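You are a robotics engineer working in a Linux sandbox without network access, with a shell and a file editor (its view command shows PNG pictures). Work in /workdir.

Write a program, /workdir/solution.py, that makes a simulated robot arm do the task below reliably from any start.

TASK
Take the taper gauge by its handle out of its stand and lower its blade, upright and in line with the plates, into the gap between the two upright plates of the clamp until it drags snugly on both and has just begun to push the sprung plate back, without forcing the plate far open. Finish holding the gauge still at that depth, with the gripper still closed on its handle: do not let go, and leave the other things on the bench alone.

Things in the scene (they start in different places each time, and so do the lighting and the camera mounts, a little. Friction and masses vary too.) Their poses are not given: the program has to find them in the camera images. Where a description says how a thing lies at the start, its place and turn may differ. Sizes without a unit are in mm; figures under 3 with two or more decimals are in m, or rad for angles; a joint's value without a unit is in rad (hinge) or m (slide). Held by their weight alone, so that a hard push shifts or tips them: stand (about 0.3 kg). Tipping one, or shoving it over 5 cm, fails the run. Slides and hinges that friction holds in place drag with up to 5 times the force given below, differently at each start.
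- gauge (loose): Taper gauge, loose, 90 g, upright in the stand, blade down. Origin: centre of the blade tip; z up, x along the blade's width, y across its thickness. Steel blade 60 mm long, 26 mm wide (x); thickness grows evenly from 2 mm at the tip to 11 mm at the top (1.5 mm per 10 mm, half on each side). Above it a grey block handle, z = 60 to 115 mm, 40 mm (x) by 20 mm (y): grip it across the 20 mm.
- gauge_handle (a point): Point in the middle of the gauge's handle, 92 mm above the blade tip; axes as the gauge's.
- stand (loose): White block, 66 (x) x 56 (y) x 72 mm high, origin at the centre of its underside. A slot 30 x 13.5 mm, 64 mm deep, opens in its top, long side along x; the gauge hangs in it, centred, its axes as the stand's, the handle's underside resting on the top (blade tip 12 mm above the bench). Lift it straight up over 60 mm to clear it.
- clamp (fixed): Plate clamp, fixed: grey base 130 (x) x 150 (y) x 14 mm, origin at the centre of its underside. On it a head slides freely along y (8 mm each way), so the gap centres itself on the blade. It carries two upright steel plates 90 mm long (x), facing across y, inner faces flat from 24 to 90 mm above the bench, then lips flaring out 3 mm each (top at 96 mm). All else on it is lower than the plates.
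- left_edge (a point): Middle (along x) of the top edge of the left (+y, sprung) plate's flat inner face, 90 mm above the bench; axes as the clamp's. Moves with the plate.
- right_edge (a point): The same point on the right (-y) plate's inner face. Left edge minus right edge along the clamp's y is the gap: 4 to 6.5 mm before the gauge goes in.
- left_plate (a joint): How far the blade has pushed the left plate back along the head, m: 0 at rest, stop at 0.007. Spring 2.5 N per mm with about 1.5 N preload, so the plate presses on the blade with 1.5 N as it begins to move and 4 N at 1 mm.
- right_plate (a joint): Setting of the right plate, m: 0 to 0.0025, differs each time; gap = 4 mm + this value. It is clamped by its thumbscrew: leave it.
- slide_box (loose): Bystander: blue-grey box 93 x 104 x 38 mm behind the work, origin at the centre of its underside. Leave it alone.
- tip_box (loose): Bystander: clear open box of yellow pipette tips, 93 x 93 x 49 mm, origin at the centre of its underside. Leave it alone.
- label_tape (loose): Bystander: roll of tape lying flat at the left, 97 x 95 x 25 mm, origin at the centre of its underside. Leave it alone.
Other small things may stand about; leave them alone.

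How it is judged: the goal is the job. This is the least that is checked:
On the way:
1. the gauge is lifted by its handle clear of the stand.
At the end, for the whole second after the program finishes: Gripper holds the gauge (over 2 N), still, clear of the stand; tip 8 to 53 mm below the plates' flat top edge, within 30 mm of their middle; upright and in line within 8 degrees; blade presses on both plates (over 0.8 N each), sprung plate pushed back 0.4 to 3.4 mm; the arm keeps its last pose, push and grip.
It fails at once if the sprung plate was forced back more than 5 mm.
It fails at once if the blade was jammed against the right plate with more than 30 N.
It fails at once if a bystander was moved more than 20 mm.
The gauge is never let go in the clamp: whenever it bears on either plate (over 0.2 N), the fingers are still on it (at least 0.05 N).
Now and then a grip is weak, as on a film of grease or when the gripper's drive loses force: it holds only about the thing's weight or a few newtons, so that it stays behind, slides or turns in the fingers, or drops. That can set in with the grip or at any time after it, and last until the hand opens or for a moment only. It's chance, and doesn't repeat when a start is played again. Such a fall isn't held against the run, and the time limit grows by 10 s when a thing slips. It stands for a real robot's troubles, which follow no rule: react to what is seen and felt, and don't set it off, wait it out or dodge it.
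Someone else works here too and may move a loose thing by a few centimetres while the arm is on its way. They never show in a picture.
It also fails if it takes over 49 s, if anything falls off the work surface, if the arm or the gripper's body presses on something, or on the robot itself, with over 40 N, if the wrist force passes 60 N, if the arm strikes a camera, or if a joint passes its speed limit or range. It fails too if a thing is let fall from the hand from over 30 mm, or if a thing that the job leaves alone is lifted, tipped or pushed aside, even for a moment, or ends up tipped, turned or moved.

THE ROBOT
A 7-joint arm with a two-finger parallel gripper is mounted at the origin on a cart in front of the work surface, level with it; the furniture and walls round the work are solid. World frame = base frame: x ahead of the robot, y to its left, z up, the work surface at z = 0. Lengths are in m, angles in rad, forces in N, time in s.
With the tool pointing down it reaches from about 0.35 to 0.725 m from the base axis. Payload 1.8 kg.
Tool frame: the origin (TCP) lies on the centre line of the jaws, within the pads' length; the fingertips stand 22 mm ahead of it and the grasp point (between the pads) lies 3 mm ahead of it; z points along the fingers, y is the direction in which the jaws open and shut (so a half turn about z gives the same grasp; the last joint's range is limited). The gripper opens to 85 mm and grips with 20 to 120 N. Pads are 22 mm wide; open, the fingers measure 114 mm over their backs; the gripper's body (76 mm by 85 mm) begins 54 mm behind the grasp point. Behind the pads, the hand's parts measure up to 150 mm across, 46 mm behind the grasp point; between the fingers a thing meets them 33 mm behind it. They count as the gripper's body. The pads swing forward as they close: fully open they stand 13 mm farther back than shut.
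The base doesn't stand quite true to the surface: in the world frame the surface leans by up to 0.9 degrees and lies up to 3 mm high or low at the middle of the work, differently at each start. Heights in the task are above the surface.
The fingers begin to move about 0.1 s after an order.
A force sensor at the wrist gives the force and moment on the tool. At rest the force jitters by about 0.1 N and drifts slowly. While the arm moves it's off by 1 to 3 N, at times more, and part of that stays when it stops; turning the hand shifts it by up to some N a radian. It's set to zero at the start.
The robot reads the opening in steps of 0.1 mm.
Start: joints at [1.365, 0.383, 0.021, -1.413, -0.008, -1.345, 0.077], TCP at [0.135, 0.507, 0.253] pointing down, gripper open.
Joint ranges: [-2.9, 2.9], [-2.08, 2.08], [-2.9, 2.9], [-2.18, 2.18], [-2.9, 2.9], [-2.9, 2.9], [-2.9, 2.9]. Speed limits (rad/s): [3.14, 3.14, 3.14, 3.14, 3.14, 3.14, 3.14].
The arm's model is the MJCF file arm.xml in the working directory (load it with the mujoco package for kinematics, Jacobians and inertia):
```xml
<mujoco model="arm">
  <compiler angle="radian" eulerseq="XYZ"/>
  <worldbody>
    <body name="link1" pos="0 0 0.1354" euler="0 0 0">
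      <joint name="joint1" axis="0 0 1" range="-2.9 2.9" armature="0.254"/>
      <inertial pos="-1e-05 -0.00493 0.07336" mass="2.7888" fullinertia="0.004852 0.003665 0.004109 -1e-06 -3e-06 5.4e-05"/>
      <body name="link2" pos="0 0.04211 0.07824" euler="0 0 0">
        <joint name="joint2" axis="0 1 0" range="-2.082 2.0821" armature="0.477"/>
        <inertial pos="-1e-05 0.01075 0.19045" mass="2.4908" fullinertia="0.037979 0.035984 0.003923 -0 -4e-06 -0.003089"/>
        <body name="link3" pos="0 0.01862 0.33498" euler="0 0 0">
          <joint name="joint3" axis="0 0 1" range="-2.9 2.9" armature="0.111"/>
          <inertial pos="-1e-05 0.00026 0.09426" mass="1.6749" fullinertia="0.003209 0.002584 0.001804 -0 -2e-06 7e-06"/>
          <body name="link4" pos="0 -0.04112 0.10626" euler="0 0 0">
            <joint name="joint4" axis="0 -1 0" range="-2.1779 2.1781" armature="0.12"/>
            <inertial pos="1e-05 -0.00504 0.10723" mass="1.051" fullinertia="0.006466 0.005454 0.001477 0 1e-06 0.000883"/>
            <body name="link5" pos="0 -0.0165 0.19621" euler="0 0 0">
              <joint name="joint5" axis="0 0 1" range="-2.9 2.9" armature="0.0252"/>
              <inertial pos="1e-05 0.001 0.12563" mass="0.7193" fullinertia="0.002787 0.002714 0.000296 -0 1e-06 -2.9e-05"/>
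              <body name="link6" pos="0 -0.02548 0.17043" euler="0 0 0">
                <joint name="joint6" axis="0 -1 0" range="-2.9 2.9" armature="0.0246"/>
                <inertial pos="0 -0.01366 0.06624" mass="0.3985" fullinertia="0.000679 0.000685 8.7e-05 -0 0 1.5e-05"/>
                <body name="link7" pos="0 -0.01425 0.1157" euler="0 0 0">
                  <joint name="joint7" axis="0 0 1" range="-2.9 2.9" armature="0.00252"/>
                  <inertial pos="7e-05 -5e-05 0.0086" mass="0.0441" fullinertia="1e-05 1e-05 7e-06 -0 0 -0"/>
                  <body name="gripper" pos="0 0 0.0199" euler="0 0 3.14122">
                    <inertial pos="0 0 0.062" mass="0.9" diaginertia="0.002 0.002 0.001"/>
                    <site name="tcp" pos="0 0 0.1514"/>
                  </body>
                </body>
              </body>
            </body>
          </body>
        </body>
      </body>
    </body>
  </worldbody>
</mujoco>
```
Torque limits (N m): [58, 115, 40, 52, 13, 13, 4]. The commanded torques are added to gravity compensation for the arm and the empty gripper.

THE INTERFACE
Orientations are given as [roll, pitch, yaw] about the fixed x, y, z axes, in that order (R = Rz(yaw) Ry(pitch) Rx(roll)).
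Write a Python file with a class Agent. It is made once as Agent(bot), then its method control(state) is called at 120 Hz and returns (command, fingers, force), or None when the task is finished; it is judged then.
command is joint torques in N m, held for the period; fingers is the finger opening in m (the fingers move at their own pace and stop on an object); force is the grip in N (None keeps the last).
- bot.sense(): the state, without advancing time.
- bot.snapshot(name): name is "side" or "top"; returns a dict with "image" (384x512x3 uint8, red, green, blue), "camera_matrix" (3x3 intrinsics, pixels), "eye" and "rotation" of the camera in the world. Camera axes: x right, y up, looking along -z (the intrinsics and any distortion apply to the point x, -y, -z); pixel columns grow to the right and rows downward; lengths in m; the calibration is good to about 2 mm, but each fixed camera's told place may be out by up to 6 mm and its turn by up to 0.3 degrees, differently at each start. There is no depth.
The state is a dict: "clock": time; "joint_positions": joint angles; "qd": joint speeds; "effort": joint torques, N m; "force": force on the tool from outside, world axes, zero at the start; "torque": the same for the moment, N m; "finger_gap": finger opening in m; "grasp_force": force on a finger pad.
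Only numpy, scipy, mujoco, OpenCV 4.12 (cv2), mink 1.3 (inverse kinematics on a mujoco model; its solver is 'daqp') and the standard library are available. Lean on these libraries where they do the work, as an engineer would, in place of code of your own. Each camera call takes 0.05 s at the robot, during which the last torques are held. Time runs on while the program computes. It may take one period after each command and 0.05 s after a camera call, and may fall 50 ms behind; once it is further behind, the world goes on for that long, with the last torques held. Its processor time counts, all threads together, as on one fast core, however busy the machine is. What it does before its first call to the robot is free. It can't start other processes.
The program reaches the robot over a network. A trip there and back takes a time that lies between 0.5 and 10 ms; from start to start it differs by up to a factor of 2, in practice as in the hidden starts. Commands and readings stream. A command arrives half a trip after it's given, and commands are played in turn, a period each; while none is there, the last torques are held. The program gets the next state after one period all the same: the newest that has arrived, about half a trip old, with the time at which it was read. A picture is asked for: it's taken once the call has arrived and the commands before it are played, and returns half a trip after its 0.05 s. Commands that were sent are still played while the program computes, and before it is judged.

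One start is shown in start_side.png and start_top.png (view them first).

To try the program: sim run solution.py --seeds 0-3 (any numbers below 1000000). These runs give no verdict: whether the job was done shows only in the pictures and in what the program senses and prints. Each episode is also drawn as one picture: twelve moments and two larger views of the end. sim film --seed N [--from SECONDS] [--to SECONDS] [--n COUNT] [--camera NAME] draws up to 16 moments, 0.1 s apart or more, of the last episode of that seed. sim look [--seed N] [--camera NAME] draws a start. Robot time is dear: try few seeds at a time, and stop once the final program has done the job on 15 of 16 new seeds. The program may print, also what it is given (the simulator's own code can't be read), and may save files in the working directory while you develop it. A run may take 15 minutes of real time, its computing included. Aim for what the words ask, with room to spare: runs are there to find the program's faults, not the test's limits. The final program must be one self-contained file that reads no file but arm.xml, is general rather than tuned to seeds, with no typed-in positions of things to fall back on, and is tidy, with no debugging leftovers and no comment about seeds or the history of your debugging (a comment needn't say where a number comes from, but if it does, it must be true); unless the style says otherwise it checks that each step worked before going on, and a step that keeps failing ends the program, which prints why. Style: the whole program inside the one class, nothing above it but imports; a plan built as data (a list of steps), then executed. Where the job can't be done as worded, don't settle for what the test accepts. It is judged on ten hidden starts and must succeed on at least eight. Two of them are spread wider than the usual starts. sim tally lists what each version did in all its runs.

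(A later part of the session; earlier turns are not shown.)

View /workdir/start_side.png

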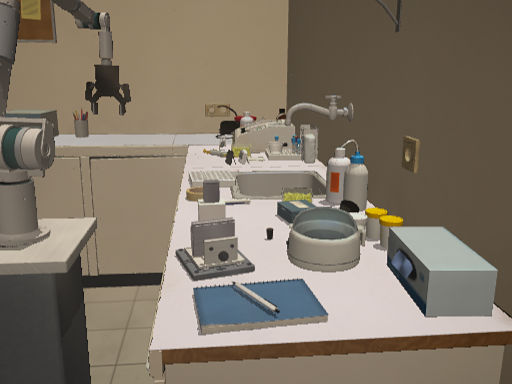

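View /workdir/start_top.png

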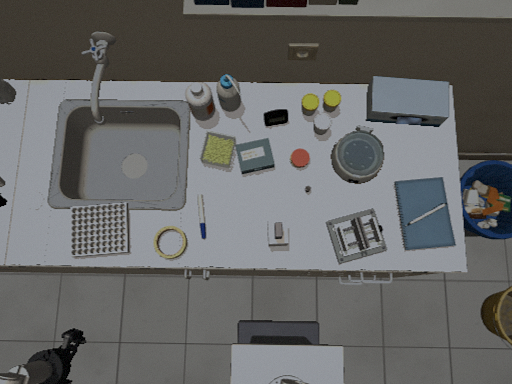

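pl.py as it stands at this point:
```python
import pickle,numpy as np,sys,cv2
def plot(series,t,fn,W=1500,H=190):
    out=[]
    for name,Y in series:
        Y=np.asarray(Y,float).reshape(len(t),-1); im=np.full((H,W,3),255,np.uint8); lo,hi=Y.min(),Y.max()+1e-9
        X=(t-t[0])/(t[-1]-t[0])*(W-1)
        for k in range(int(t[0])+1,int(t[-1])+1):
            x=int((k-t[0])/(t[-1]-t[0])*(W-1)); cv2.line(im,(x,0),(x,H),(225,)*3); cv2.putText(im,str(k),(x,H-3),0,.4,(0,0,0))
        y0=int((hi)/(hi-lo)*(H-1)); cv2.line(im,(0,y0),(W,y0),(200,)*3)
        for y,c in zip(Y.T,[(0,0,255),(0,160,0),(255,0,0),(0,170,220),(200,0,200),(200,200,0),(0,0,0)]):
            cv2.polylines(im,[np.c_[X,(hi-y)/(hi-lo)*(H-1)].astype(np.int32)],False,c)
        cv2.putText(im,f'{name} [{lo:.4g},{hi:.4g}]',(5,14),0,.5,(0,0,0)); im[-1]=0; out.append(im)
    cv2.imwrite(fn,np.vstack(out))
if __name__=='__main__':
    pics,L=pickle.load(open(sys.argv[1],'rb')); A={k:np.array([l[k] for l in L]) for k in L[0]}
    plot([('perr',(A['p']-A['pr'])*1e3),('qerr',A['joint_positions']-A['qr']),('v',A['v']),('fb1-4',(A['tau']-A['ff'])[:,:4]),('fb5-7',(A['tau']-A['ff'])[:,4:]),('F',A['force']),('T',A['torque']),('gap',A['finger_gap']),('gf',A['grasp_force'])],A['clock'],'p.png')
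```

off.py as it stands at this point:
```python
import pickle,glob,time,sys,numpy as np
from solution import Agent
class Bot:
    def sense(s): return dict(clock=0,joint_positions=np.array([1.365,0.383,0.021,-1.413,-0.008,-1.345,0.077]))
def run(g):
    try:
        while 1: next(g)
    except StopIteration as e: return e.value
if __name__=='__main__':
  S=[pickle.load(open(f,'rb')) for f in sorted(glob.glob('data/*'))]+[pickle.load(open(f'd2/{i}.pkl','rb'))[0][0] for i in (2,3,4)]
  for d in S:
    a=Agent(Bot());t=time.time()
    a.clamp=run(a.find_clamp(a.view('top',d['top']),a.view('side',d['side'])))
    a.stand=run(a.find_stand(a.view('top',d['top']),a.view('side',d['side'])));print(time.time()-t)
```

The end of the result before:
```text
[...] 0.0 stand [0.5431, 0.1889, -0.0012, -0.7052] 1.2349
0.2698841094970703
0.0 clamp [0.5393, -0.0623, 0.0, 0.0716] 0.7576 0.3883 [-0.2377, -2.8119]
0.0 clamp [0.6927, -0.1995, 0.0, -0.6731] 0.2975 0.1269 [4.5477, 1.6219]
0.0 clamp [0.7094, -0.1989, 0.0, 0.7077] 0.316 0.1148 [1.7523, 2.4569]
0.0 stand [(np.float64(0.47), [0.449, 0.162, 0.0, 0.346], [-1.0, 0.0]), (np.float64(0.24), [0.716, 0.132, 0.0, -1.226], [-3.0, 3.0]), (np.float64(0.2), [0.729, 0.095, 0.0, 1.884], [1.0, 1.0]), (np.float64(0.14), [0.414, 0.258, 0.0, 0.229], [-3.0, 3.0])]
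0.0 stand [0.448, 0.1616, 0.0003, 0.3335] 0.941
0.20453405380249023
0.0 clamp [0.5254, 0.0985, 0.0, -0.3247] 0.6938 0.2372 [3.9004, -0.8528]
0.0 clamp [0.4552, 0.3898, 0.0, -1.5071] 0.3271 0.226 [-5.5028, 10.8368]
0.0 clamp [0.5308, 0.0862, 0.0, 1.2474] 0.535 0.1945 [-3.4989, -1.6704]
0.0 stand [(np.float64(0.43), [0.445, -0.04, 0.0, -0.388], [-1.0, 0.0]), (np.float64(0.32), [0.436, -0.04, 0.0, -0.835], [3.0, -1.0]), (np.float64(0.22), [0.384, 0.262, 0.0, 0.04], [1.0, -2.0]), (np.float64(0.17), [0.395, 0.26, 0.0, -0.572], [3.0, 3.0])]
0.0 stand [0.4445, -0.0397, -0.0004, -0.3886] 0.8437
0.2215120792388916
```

```bash
cd /workdir; mkdir -p logs; cat > wrap.txt <<'E'


import pickle, time, os
_Base = Agent
class _Spy:
    def __init__(s, bot, a): s.bot=bot; s.a=a
    def sense(s): return s.bot.sense()
    def snapshot(s, n):
        d=s.bot.snapshot(n); s.a._pics.append(dict(d,name=n,s=s.a.state,fk=s.a.tool(),corr=dict(s.a.correction),clamp=getattr(s.a,'clamp',None),stand=getattr(s.a,'stand',None))); return d
class Agent(_Base):
    def __init__(s, bot):
        s._pics=[]; s._log=[]; s._id=f'{time.time_ns()%10**12:012d}'; print('log',s._id); super().__init__(_Spy(bot,s))
    def _save(s): pickle.dump((s._pics,s._log),open(f'logs/{s._id}.pkl','wb'))
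    def control(s, st):
        try: r=super().control(st)
        except Exception: s._save(); raise
        if r is None or len(s._log)==5500: s._save()
        if r is not None:
            p,R=s.tool(); s._log.append(dict(st,qr=s.q_ref.copy(),tau=r[0],p=p,R=R,pr=s.target[0],I=s.integral.copy()))
        return r
E
cat > go.sh <<'E'
cat solution.py wrap.txt > dev.py; sim run dev.py --seeds $1 > last.txt; cat last.txt | grep -v drawn
python - <<'P'
import re,os
for s,i in re.findall(r'seed (\d+): (?:(?!\nseed).)*?log (\d+)',open('last.txt').read(),re.S):
    if os.path.exists(f'logs/{i}.pkl'): os.rename(f'logs/{i}.pkl',f'logs/s{s}.pkl')
P
E
cat > pl2.py <<'E'
import pickle,sys,numpy as np
from pl import plot
def load(s):
    pics,L=pickle.load(open(f'logs/s{s}.pkl','rb')); return pics,{k:np.array([l[k] for l in L]) for k in L[0]}
if __name__=='__main__':
    pics,A=load(sys.argv[1]);k=A['clock']>float(sys.argv[2]) if len(sys.argv)>2 else slice(None)
    A={a:b[k] for a,b in A.items()}
    plot([('perr',(A['p']-A['pr'])*1e3),('qerr',A['joint_positions']-A['qr']),('z',A['p'][:,2]),('I',A['I']),('F',A['force']-A['force'][0]),('T',A['torque']-A['torque'][0]),('gap',np.minimum(A['finger_gap'],.025)),('gf',A['grasp_force'])],A['clock'],'p.png')
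E
bash go.sh 20-23; python pl2.py 20
```

View /workdir/p.png

```text
seed 20: ran (20.55 s)
  peaks (forces smoothed over 0.04 s; joint_speed as a share of its limit): {'wrist_N': 3.08, 'joint_speed': 0.34}
  printed:
    log 376777849455
    0.1 survey None
    3.1 hand [2.0, 0.5] 0.9643
    3.5 clamp [0.5014, -0.1582, 0.0, 0.022] 0.5276 0.3975 [-0.7082, 0.1524]
    3.5 clamp [0.501, -0.1449, 0.0, 0.0311] 0.471 0.399 [-0.3674, 2.3705]
    3.6 clamp [0.5096, -0.1492, 0.0, 1.6078] 0.3539 0.2878 [-0.7328, 3.3166]
    3.9 stand [(np.float64(0.44), [0.438, 0.212, 0.0, 0.311], [0.0, 2.0]), (np.float64(0.22), [0.392, 0.296, 0.0, 0.011], [-3.0, -3.0]), (np.float64(0.19), [0.688, 0.182, 0.0, -0.456], [3.0, 3.0]), (np.float64(0.19), [0.395, 0.294, 0.0, -0.589], [3.0, -1.0])]
    3.9 stand [0.4384, 0.2125, -0.0048, 0.2944] 0.8939
    3.9 calibrate None
    6.0 hover None
    8.5 0.0194 61.4463
    8.5 grip None
    10.1 lift None
    12.0 carry None
    19.2 insert None
seed 21: ran (21.1 s)
  peaks (forces smoothed over 0.04 s; joint_speed as a share of its limit): {'wrist_N': 2.24, 'joint_speed': 0.27}
  printed:
    log 376747897784
    0.1 survey None
    3.1 hand [-2.25, -1.75] 0.9359
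    3.5 clamp [0.5361, 0.139, 0.0, -0.2873] 0.726 0.5305 [-0.5431, 1.8881]
    3.5 clamp [0.7119, -0.2052, 0.0, 0.6963] 0.3634 0.1541 [-0.5865, 4.725]
    3.6 clamp [0.6953, -0.2055, 0.0, -0.6217] 0.3486 0.184 [0.8525, 5.8145]
    3.9 stand [(np.float64(0.59), [0.517, -0.14, 0.0, -0.581], [-1.0, -2.0]), (np.float64(0.53), [0.513, -0.117, 0.0, -0.543], [1.0, 1.0]), (np.float64(0.27), [0.499, -0.123, 0.0, -1.037], [-3.0, -2.0]), (np.float64(0.25), [0.479, -0.1, 0.0, 0.834], [-2.0, 2.0])]
    3.9 stand [0.5156, -0.1385, 0.0041, -0.5781] 1.1627
    3.9 calibrate None
    6.7 hover None
    9.2 0.0194 60.2168
    9.2 grip None
    10.9 lift None
    12.6 carry None
    19.8 insert None
seed 22: ran (19.92 s)
  peaks (forces smoothed over 0.04 s; joint_speed as a share of its limit): {'wrist_N': 3.57, 'joint_speed': 0.32}
  printed:
    log 376749495469
    0.1 survey None
    3.1 hand [0.75, 0.75] 0.9569
    3.5 clamp [0.4913, -0.0982, 0.0, 0.1031] 0.5791 0.5541 [-0.2128, -0.9362]
    3.5 clamp [0.4158, -0.1021, 0.0, 0.009] 0.3767 0.2318 [5.1099, -6.5909]
    3.6 clamp [0.472, 0.3687, 0.0, 0.0839] 0.3081 0.428 [-7.2548, 4.6005]
    3.8 stand [(np.float64(0.56), [0.581, 0.088, 0.0, 0.498], [-1.0, 1.0]), (np.float64(0.55), [0.581, 0.088, 0.0, 0.504], [-1.0, 1.0]), (np.float64(0.28), [0.394, 0.279, 0.0, 0.018], [3.0, -3.0]), (np.float64(0.24), [0.393, 0.279, 0.0, 0.024], [3.0, -3.0])]
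    3.8 stand [0.5802, 0.0883, -0.0018, 0.4887] 1.1361
    3.8 calibrate None
    5.7 hover None
    8.2 0.0194 60.4301
    8.2 grip None
    9.9 lift None
    11.4 carry None
    18.6 insert None
seed 23: ran (21.03 s)
  peaks (forces smoothed over 0.04 s; joint_speed as a share of its limit): {'wrist_N': 2.89, 'joint_speed': 0.29}
  printed:
    log 376779175952
    0.1 survey None
    3.1 hand [1.25, -0.25] 0.9485
    3.5 clamp [0.5134, 0.1678, 0.0, -0.2727] 0.7698 0.3475 [-1.2059, -1.3468]
    3.5 clamp [0.6865, 0.0786, 0.0, 0.4556] 0.3991 0.2355 [-5.1642, 2.0206]
    3.6 clamp [0.4681, 0.3797, 0.0, -1.5978] 0.2463 0.2572 [-9.3648, 6.1731]
    3.9 stand [(np.float64(0.49), [0.543, -0.113, 0.0, -0.525], [0.0, 0.0]), (np.float64(0.21), [0.677, 0.143, 0.0, -0.515], [-3.0, 1.0]), (np.float64(0.19), [0.414, 0.276, 0.0, -0.403], [-3.0, -1.0]), (np.float64(0.19), [0.413, 0.278, 0.0, -0.038], [0.0, -3.0])]
    3.9 stand [0.5422, -0.1129, 0.0006, -0.5195] 0.988
    3.9 calibrate None
    6.7 hover None
    9.2 0.0194 61.1347
    9.2 grip None
    10.8 lift None
    12.5 carry None
    19.7 insert None
4 run
```

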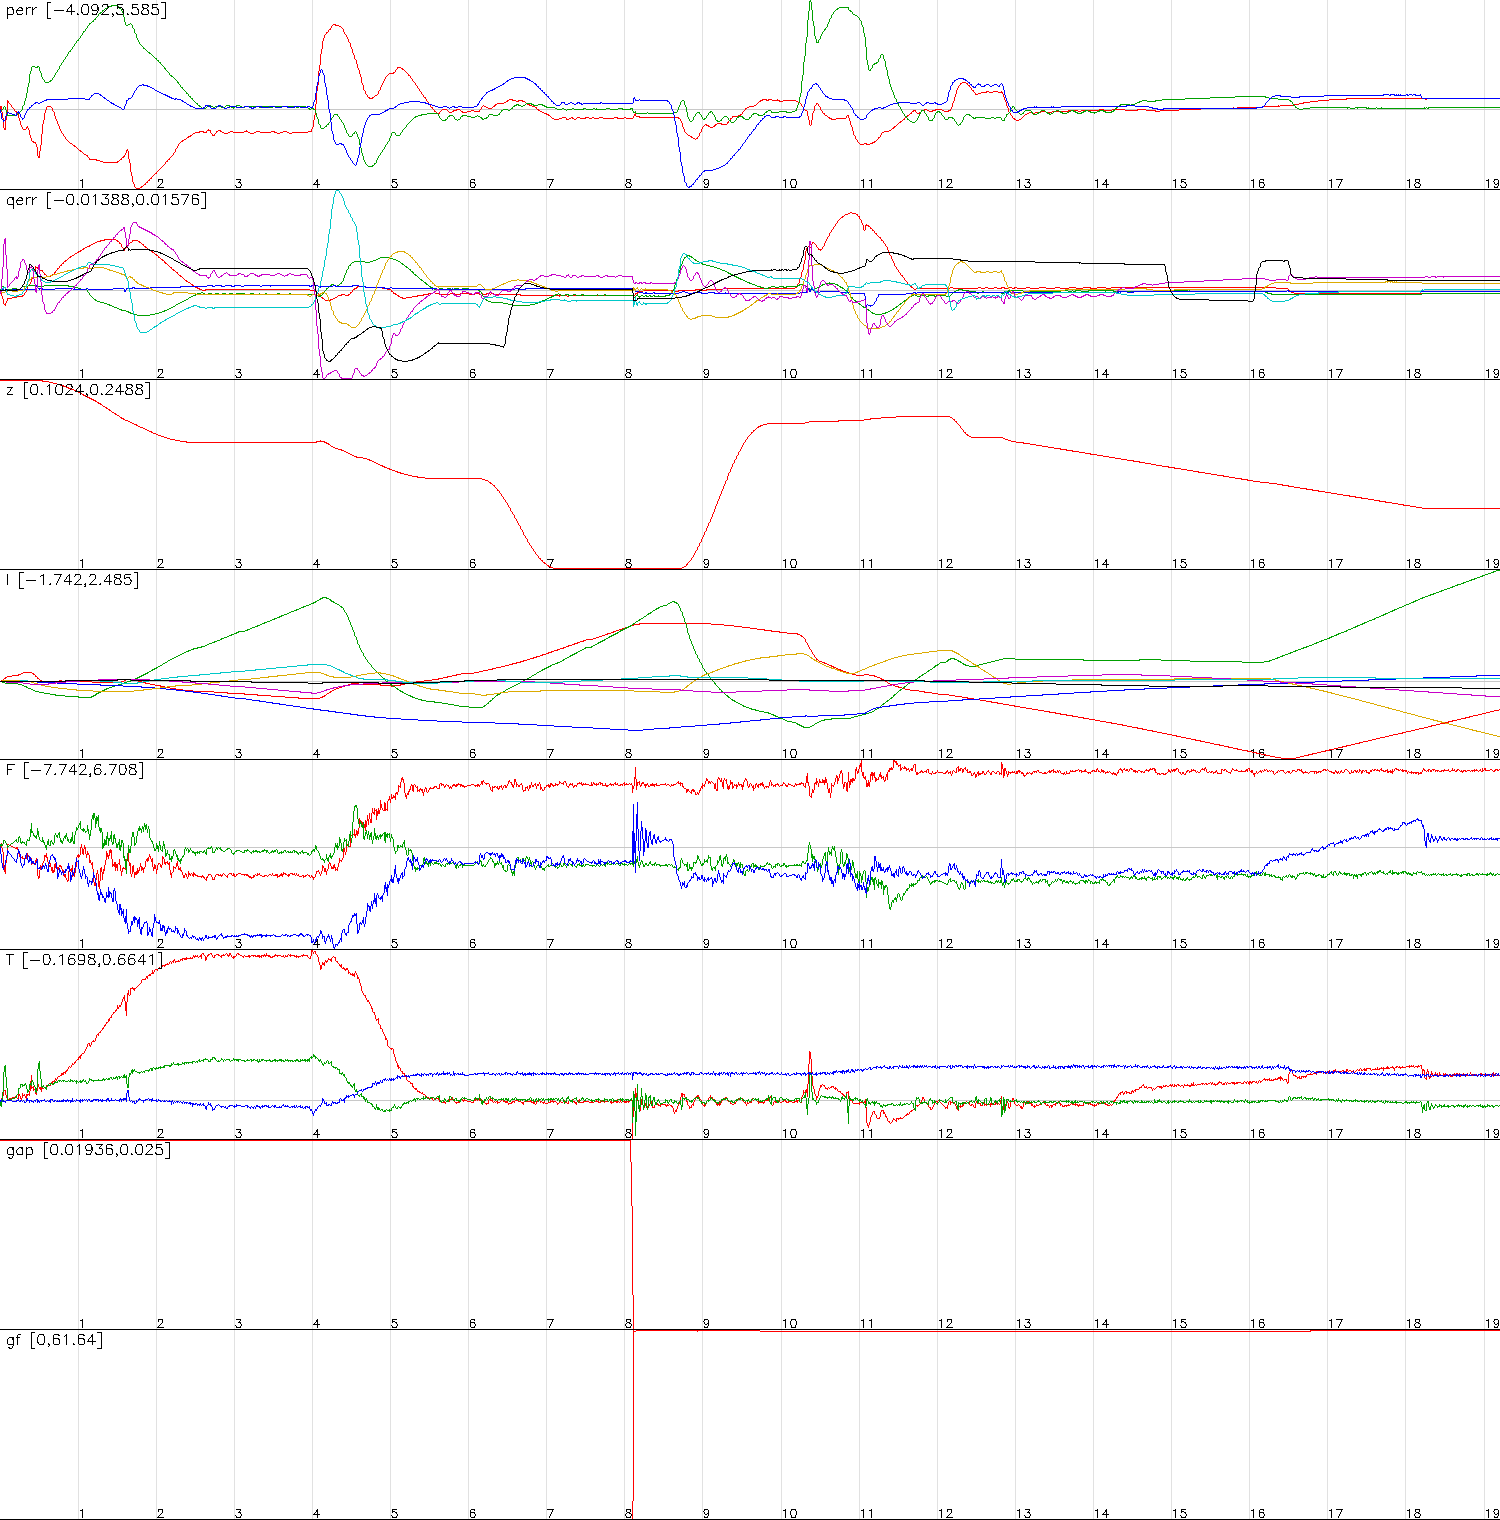

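```bash
cd /workdir; cat > pl3.py <<'E'
import sys,cv2,numpy as np
from pl2 import *
from off import *
rows=[];T=[]
for s in sys.argv[1:]:
    pics,A=load(s);z=A['p'][:,2];t=A['clock'];i0=np.flatnonzero(z>.2025)[-1];k=slice(i0+20,None)
    F=A['force'][k]-A['force'][i0+30:i0+70].mean(0);Tq=A['torque'][k]-A['torque'][i0+30:i0+70].mean(0)
    d=(.185-z[k])*1e3;g=np.arange(-15,42,.1);dm=np.maximum.accumulate(d)
    rows.append((s,np.c_[[np.interp(g,dm,x) for x in (*F.T,Tq[:,0]*10)]].T))
    a=Agent(Bot());R=[]
    for p in [p for p in pics if p['name']=='side'][1:]:
        a.correction=p['corr'];v=a.view('side',p);u,w=a.project(v,p['fk'][0]-[0,0,.04]).astype(int)
        R.append(cv2.resize(p['image'][w-50:w+50,u-32:u+32,::-1],None,fx=4,fy=4,interpolation=0))
    T.append(np.hstack((R+[R[0]*0]*6)[:6]))
plot(rows,g,'p.png');cv2.imwrite('h.png',np.vstack(T))
E
python pl3.py 20 21 22 23
```

View /workdir/p.png

View /workdir/h.png

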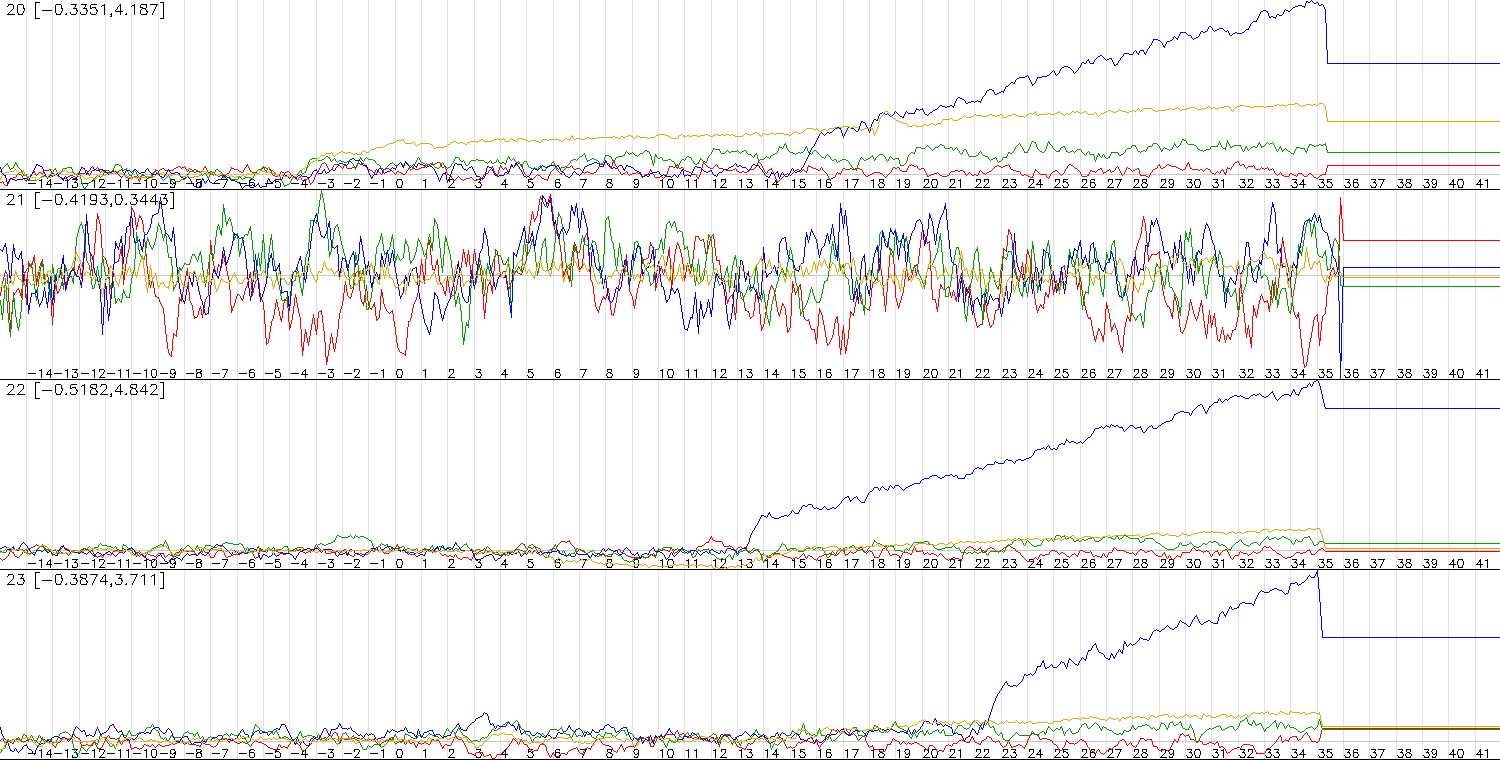

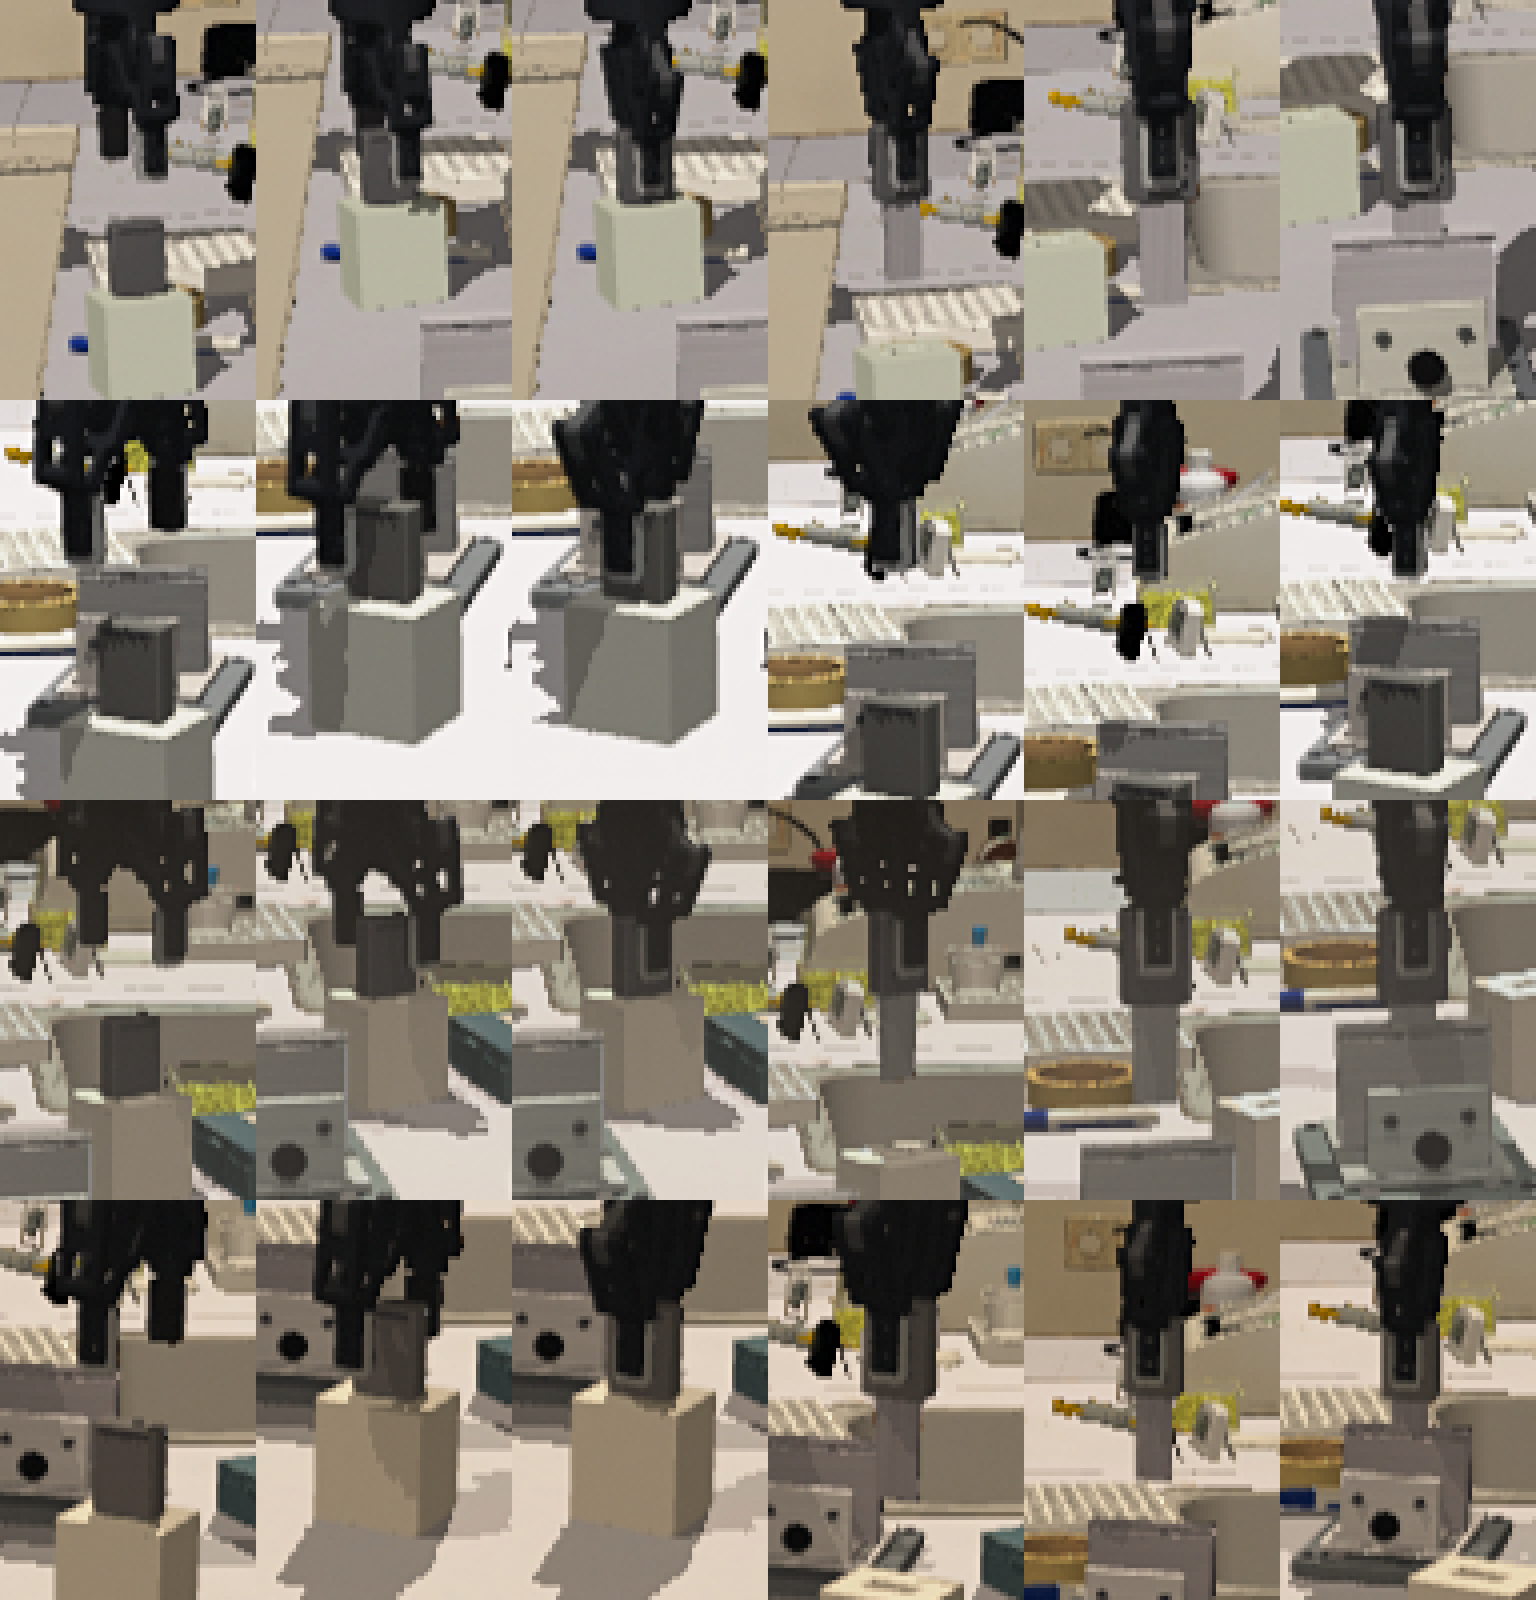

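```bash
cd /workdir; python pl2.py 21 8; cat > ov.py <<'E'
import sys,cv2,itertools
from pl2 import *
from off import *
def overlay(a,v,img,boxes,fr,n=40,s=8,c=None):
    c=a.project(v,fr[0]+[0,0,.03]).astype(int)-n
    im=cv2.resize(img[c[1]:c[1]+2*n,c[0]:c[0]+2*n,::-1],None,fx=s,fy=s,interpolation=0)
    for b in np.reshape(boxes,(-1,3,2))/1e3:
        P=np.array(list(itertools.product(*b)));uv=((a.project(v,P@fr[1].T+fr[0])-c+.5)*s).astype(int)
        for i in range(8):
            for k in (1,2,4):
                if not i&k: cv2.line(im,tuple(uv[i].tolist()),tuple(uv[i|k].tolist()),(0,0,255))
    return im
if __name__=='__main__':
  T=[]
  for s in sys.argv[1:]:
    pics,A=load(s);a=Agent(Bot());l=pics[-1];a.correction=l['corr']
    T.append(np.hstack([overlay(a,a.view(p['name'],p),p['image'],B,a.frame(l[k]),s=5) for p in pics[:2] for B,k in ((a.CLAMP[:1]+a.CLAMP[2:3],'clamp'),(a.STAND,'stand'))]))
  cv2.imwrite('h.png',np.vstack(T))
E
python ov.py 20 21 22 23
```

View /workdir/p.png

View /workdir/h.png

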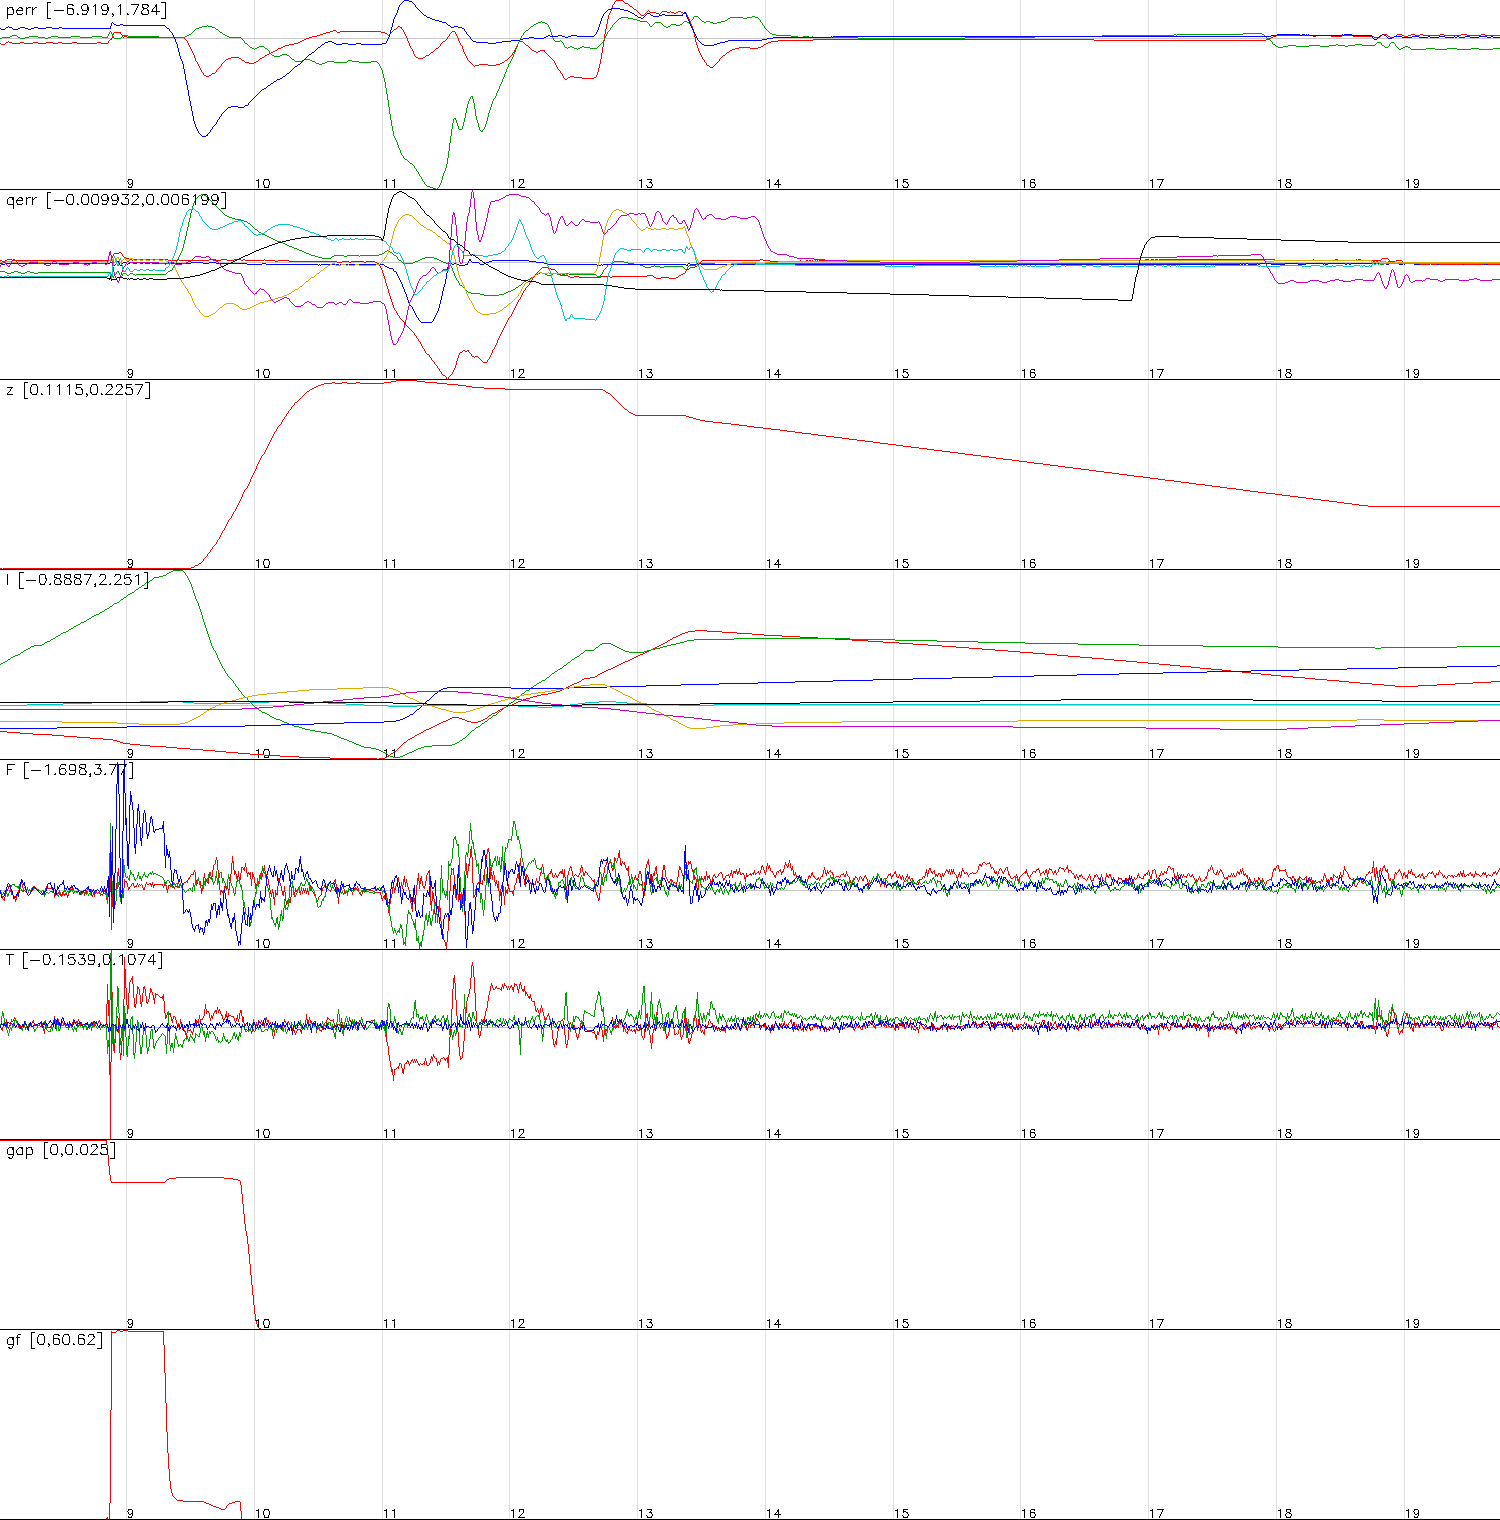

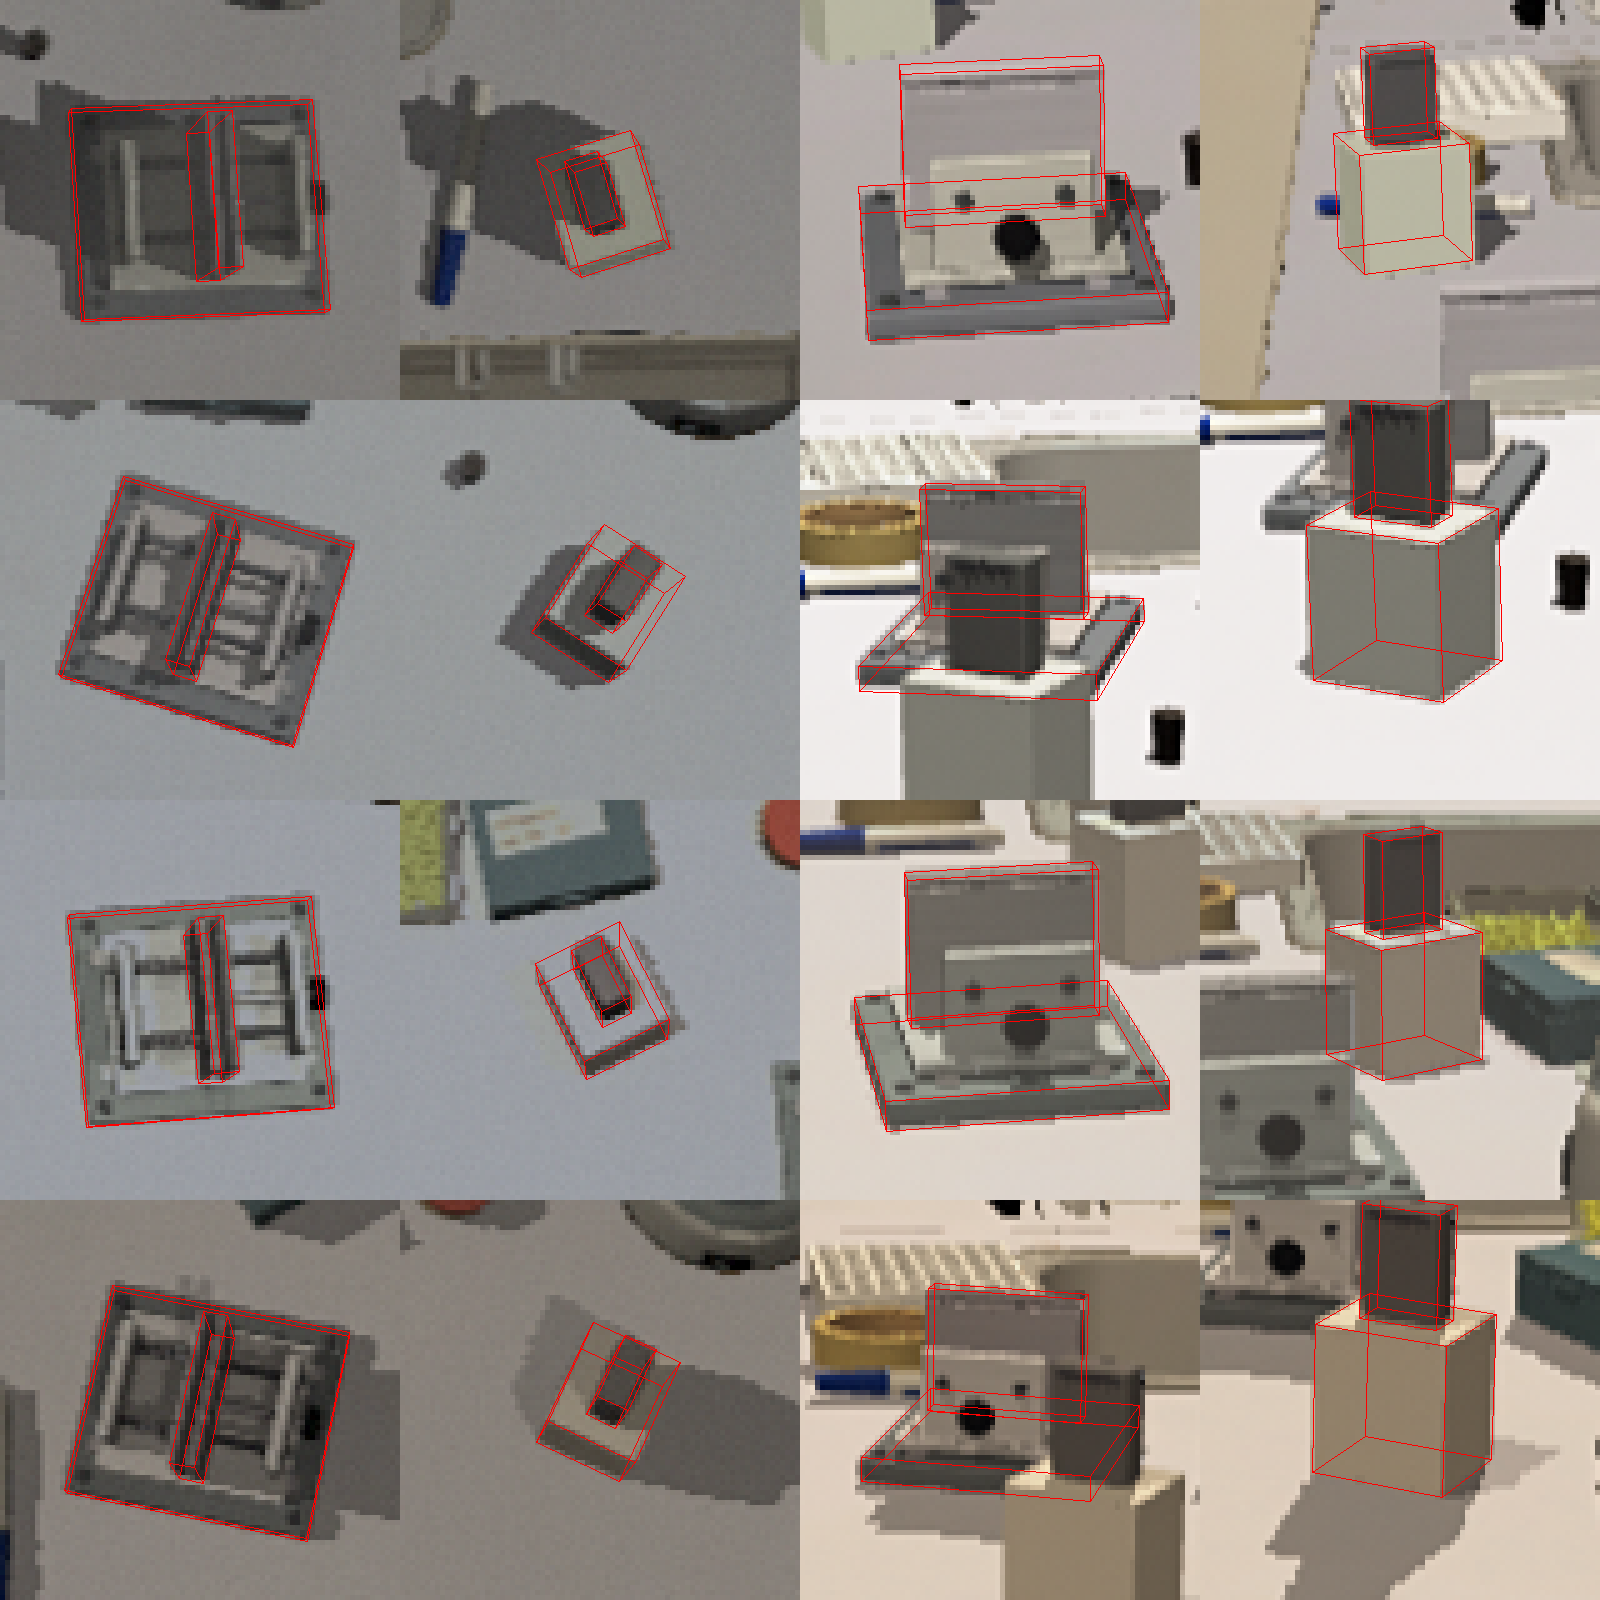

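```bash
cd /workdir; cat > scenes.py <<'E'
from off import *
import cv2,os
def scenes():
    S=[(f,pickle.load(open(f,'rb'))) for f in sorted(glob.glob('data/*'))]+[(f'd2/{i}',pickle.load(open(f'd2/{i}.pkl','rb'))[0][0]) for i in (2,3,4)]
    for f in sorted(glob.glob('logs/s*')):
        p=pickle.load(open(f,'rb'))[0];S.append((f,{'top':p[0],'side':p[1]}))
    return S
E
python - <<'E'
from scenes import *
acc=[];Agent.note=lambda *a:0
for f,d in scenes():
    a=Agent(Bot());top=a.view('top',d['top']);c=run(a.find_clamp(top,a.view('side',d['side'])));p,R=a.frame(c)
    s=np.arange(-90,90.1,.25)/1e3;g=np.dstack(np.meshgrid(s,s,[.014],indexing='ij'))
    L=cv2.GaussianBlur(top['log'],(0,0),.7);L=cv2.GaussianBlur(top['log'],(0,0),1.6)-L
    im=cv2.remap(L,a.project(top,g@R.T+p).astype(np.float32),None,cv2.INTER_CUBIC);acc.append(im);o=[]
    for sx in(-1,1):
      for sy in(-1,1):
        i,j=360+sx*220,360+sy*260;w=im[i-16:i+17,j-16:j+17];k=np.unravel_index(w.argmax(),w.shape);o.append((sx*55+(k[0]-16)/4,sy*65+(k[1]-16)/4,w.max()))
    o=np.array(o);print(f,o[:,:2].mean(0),np.abs(o[:,:2]).mean(0),o[:,2].round(2))
cv2.imwrite('h.png',np.clip(128-np.mean(acc,0)*900,0,255).astype(np.uint8))
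E
```

View /workdir/h.png

```text
data/0.pkl [ 0.1875 -1.625 ] [55.4375 64.875 ] [0.2  0.18 0.21 0.2 ]
data/1.pkl [1.5625 0.6875] [55.1875 65.1875] [0.25 0.25 0.24 0.32]
data/2.pkl [ 1.375 -0.375] [54.875 64.375] [0.3  0.25 0.25 0.29]
data/3.pkl [1.25 2.25] [55.375 65.125] [0.23 0.27 0.25 0.29]
data/4.pkl [2.   1.25] [54.75 64.75] [0.3  0.3  0.29 0.31]
data/5.pkl [ 1.5625 -1.3125] [54.5625 64.3125] [0.26 0.22 0.27 0.25]
data/6.pkl [1.125 1.75 ] [54.625 65.75 ] [0.22 0.23 0.2  0.22]
data/7.pkl [ 2.    -1.625] [54.875 64.75 ] [0.29 0.25 0.25 0.28]
d2/2 [ 1.5   -1.375] [54.5   64.625] [0.27 0.25 0.34 0.29]
d2/3 [ 2.1875 -1.0625] [54.8125 64.9375] [0.19 0.15 0.18 0.17]
d2/4 [2.0625 0.5625] [55.0625 64.0625] [0.21 0.27 0.21 0.29]
logs/s20.pkl [ 0.75 -0.25] [55.5   65.125] [0.13 0.09 0.18 0.13]
logs/s21.pkl [2.125  1.1875] [55.75   64.9375] [0.17 0.15 0.18 0.19]
logs/s22.pkl [ 1.625  -1.6875] [55.25   65.0625] [0.28 0.26 0.29 0.25]
logs/s23.pkl [ 0.8125 -0.5625] [54.5625 64.4375] [0.23 0.23 0.17 0.27]
```

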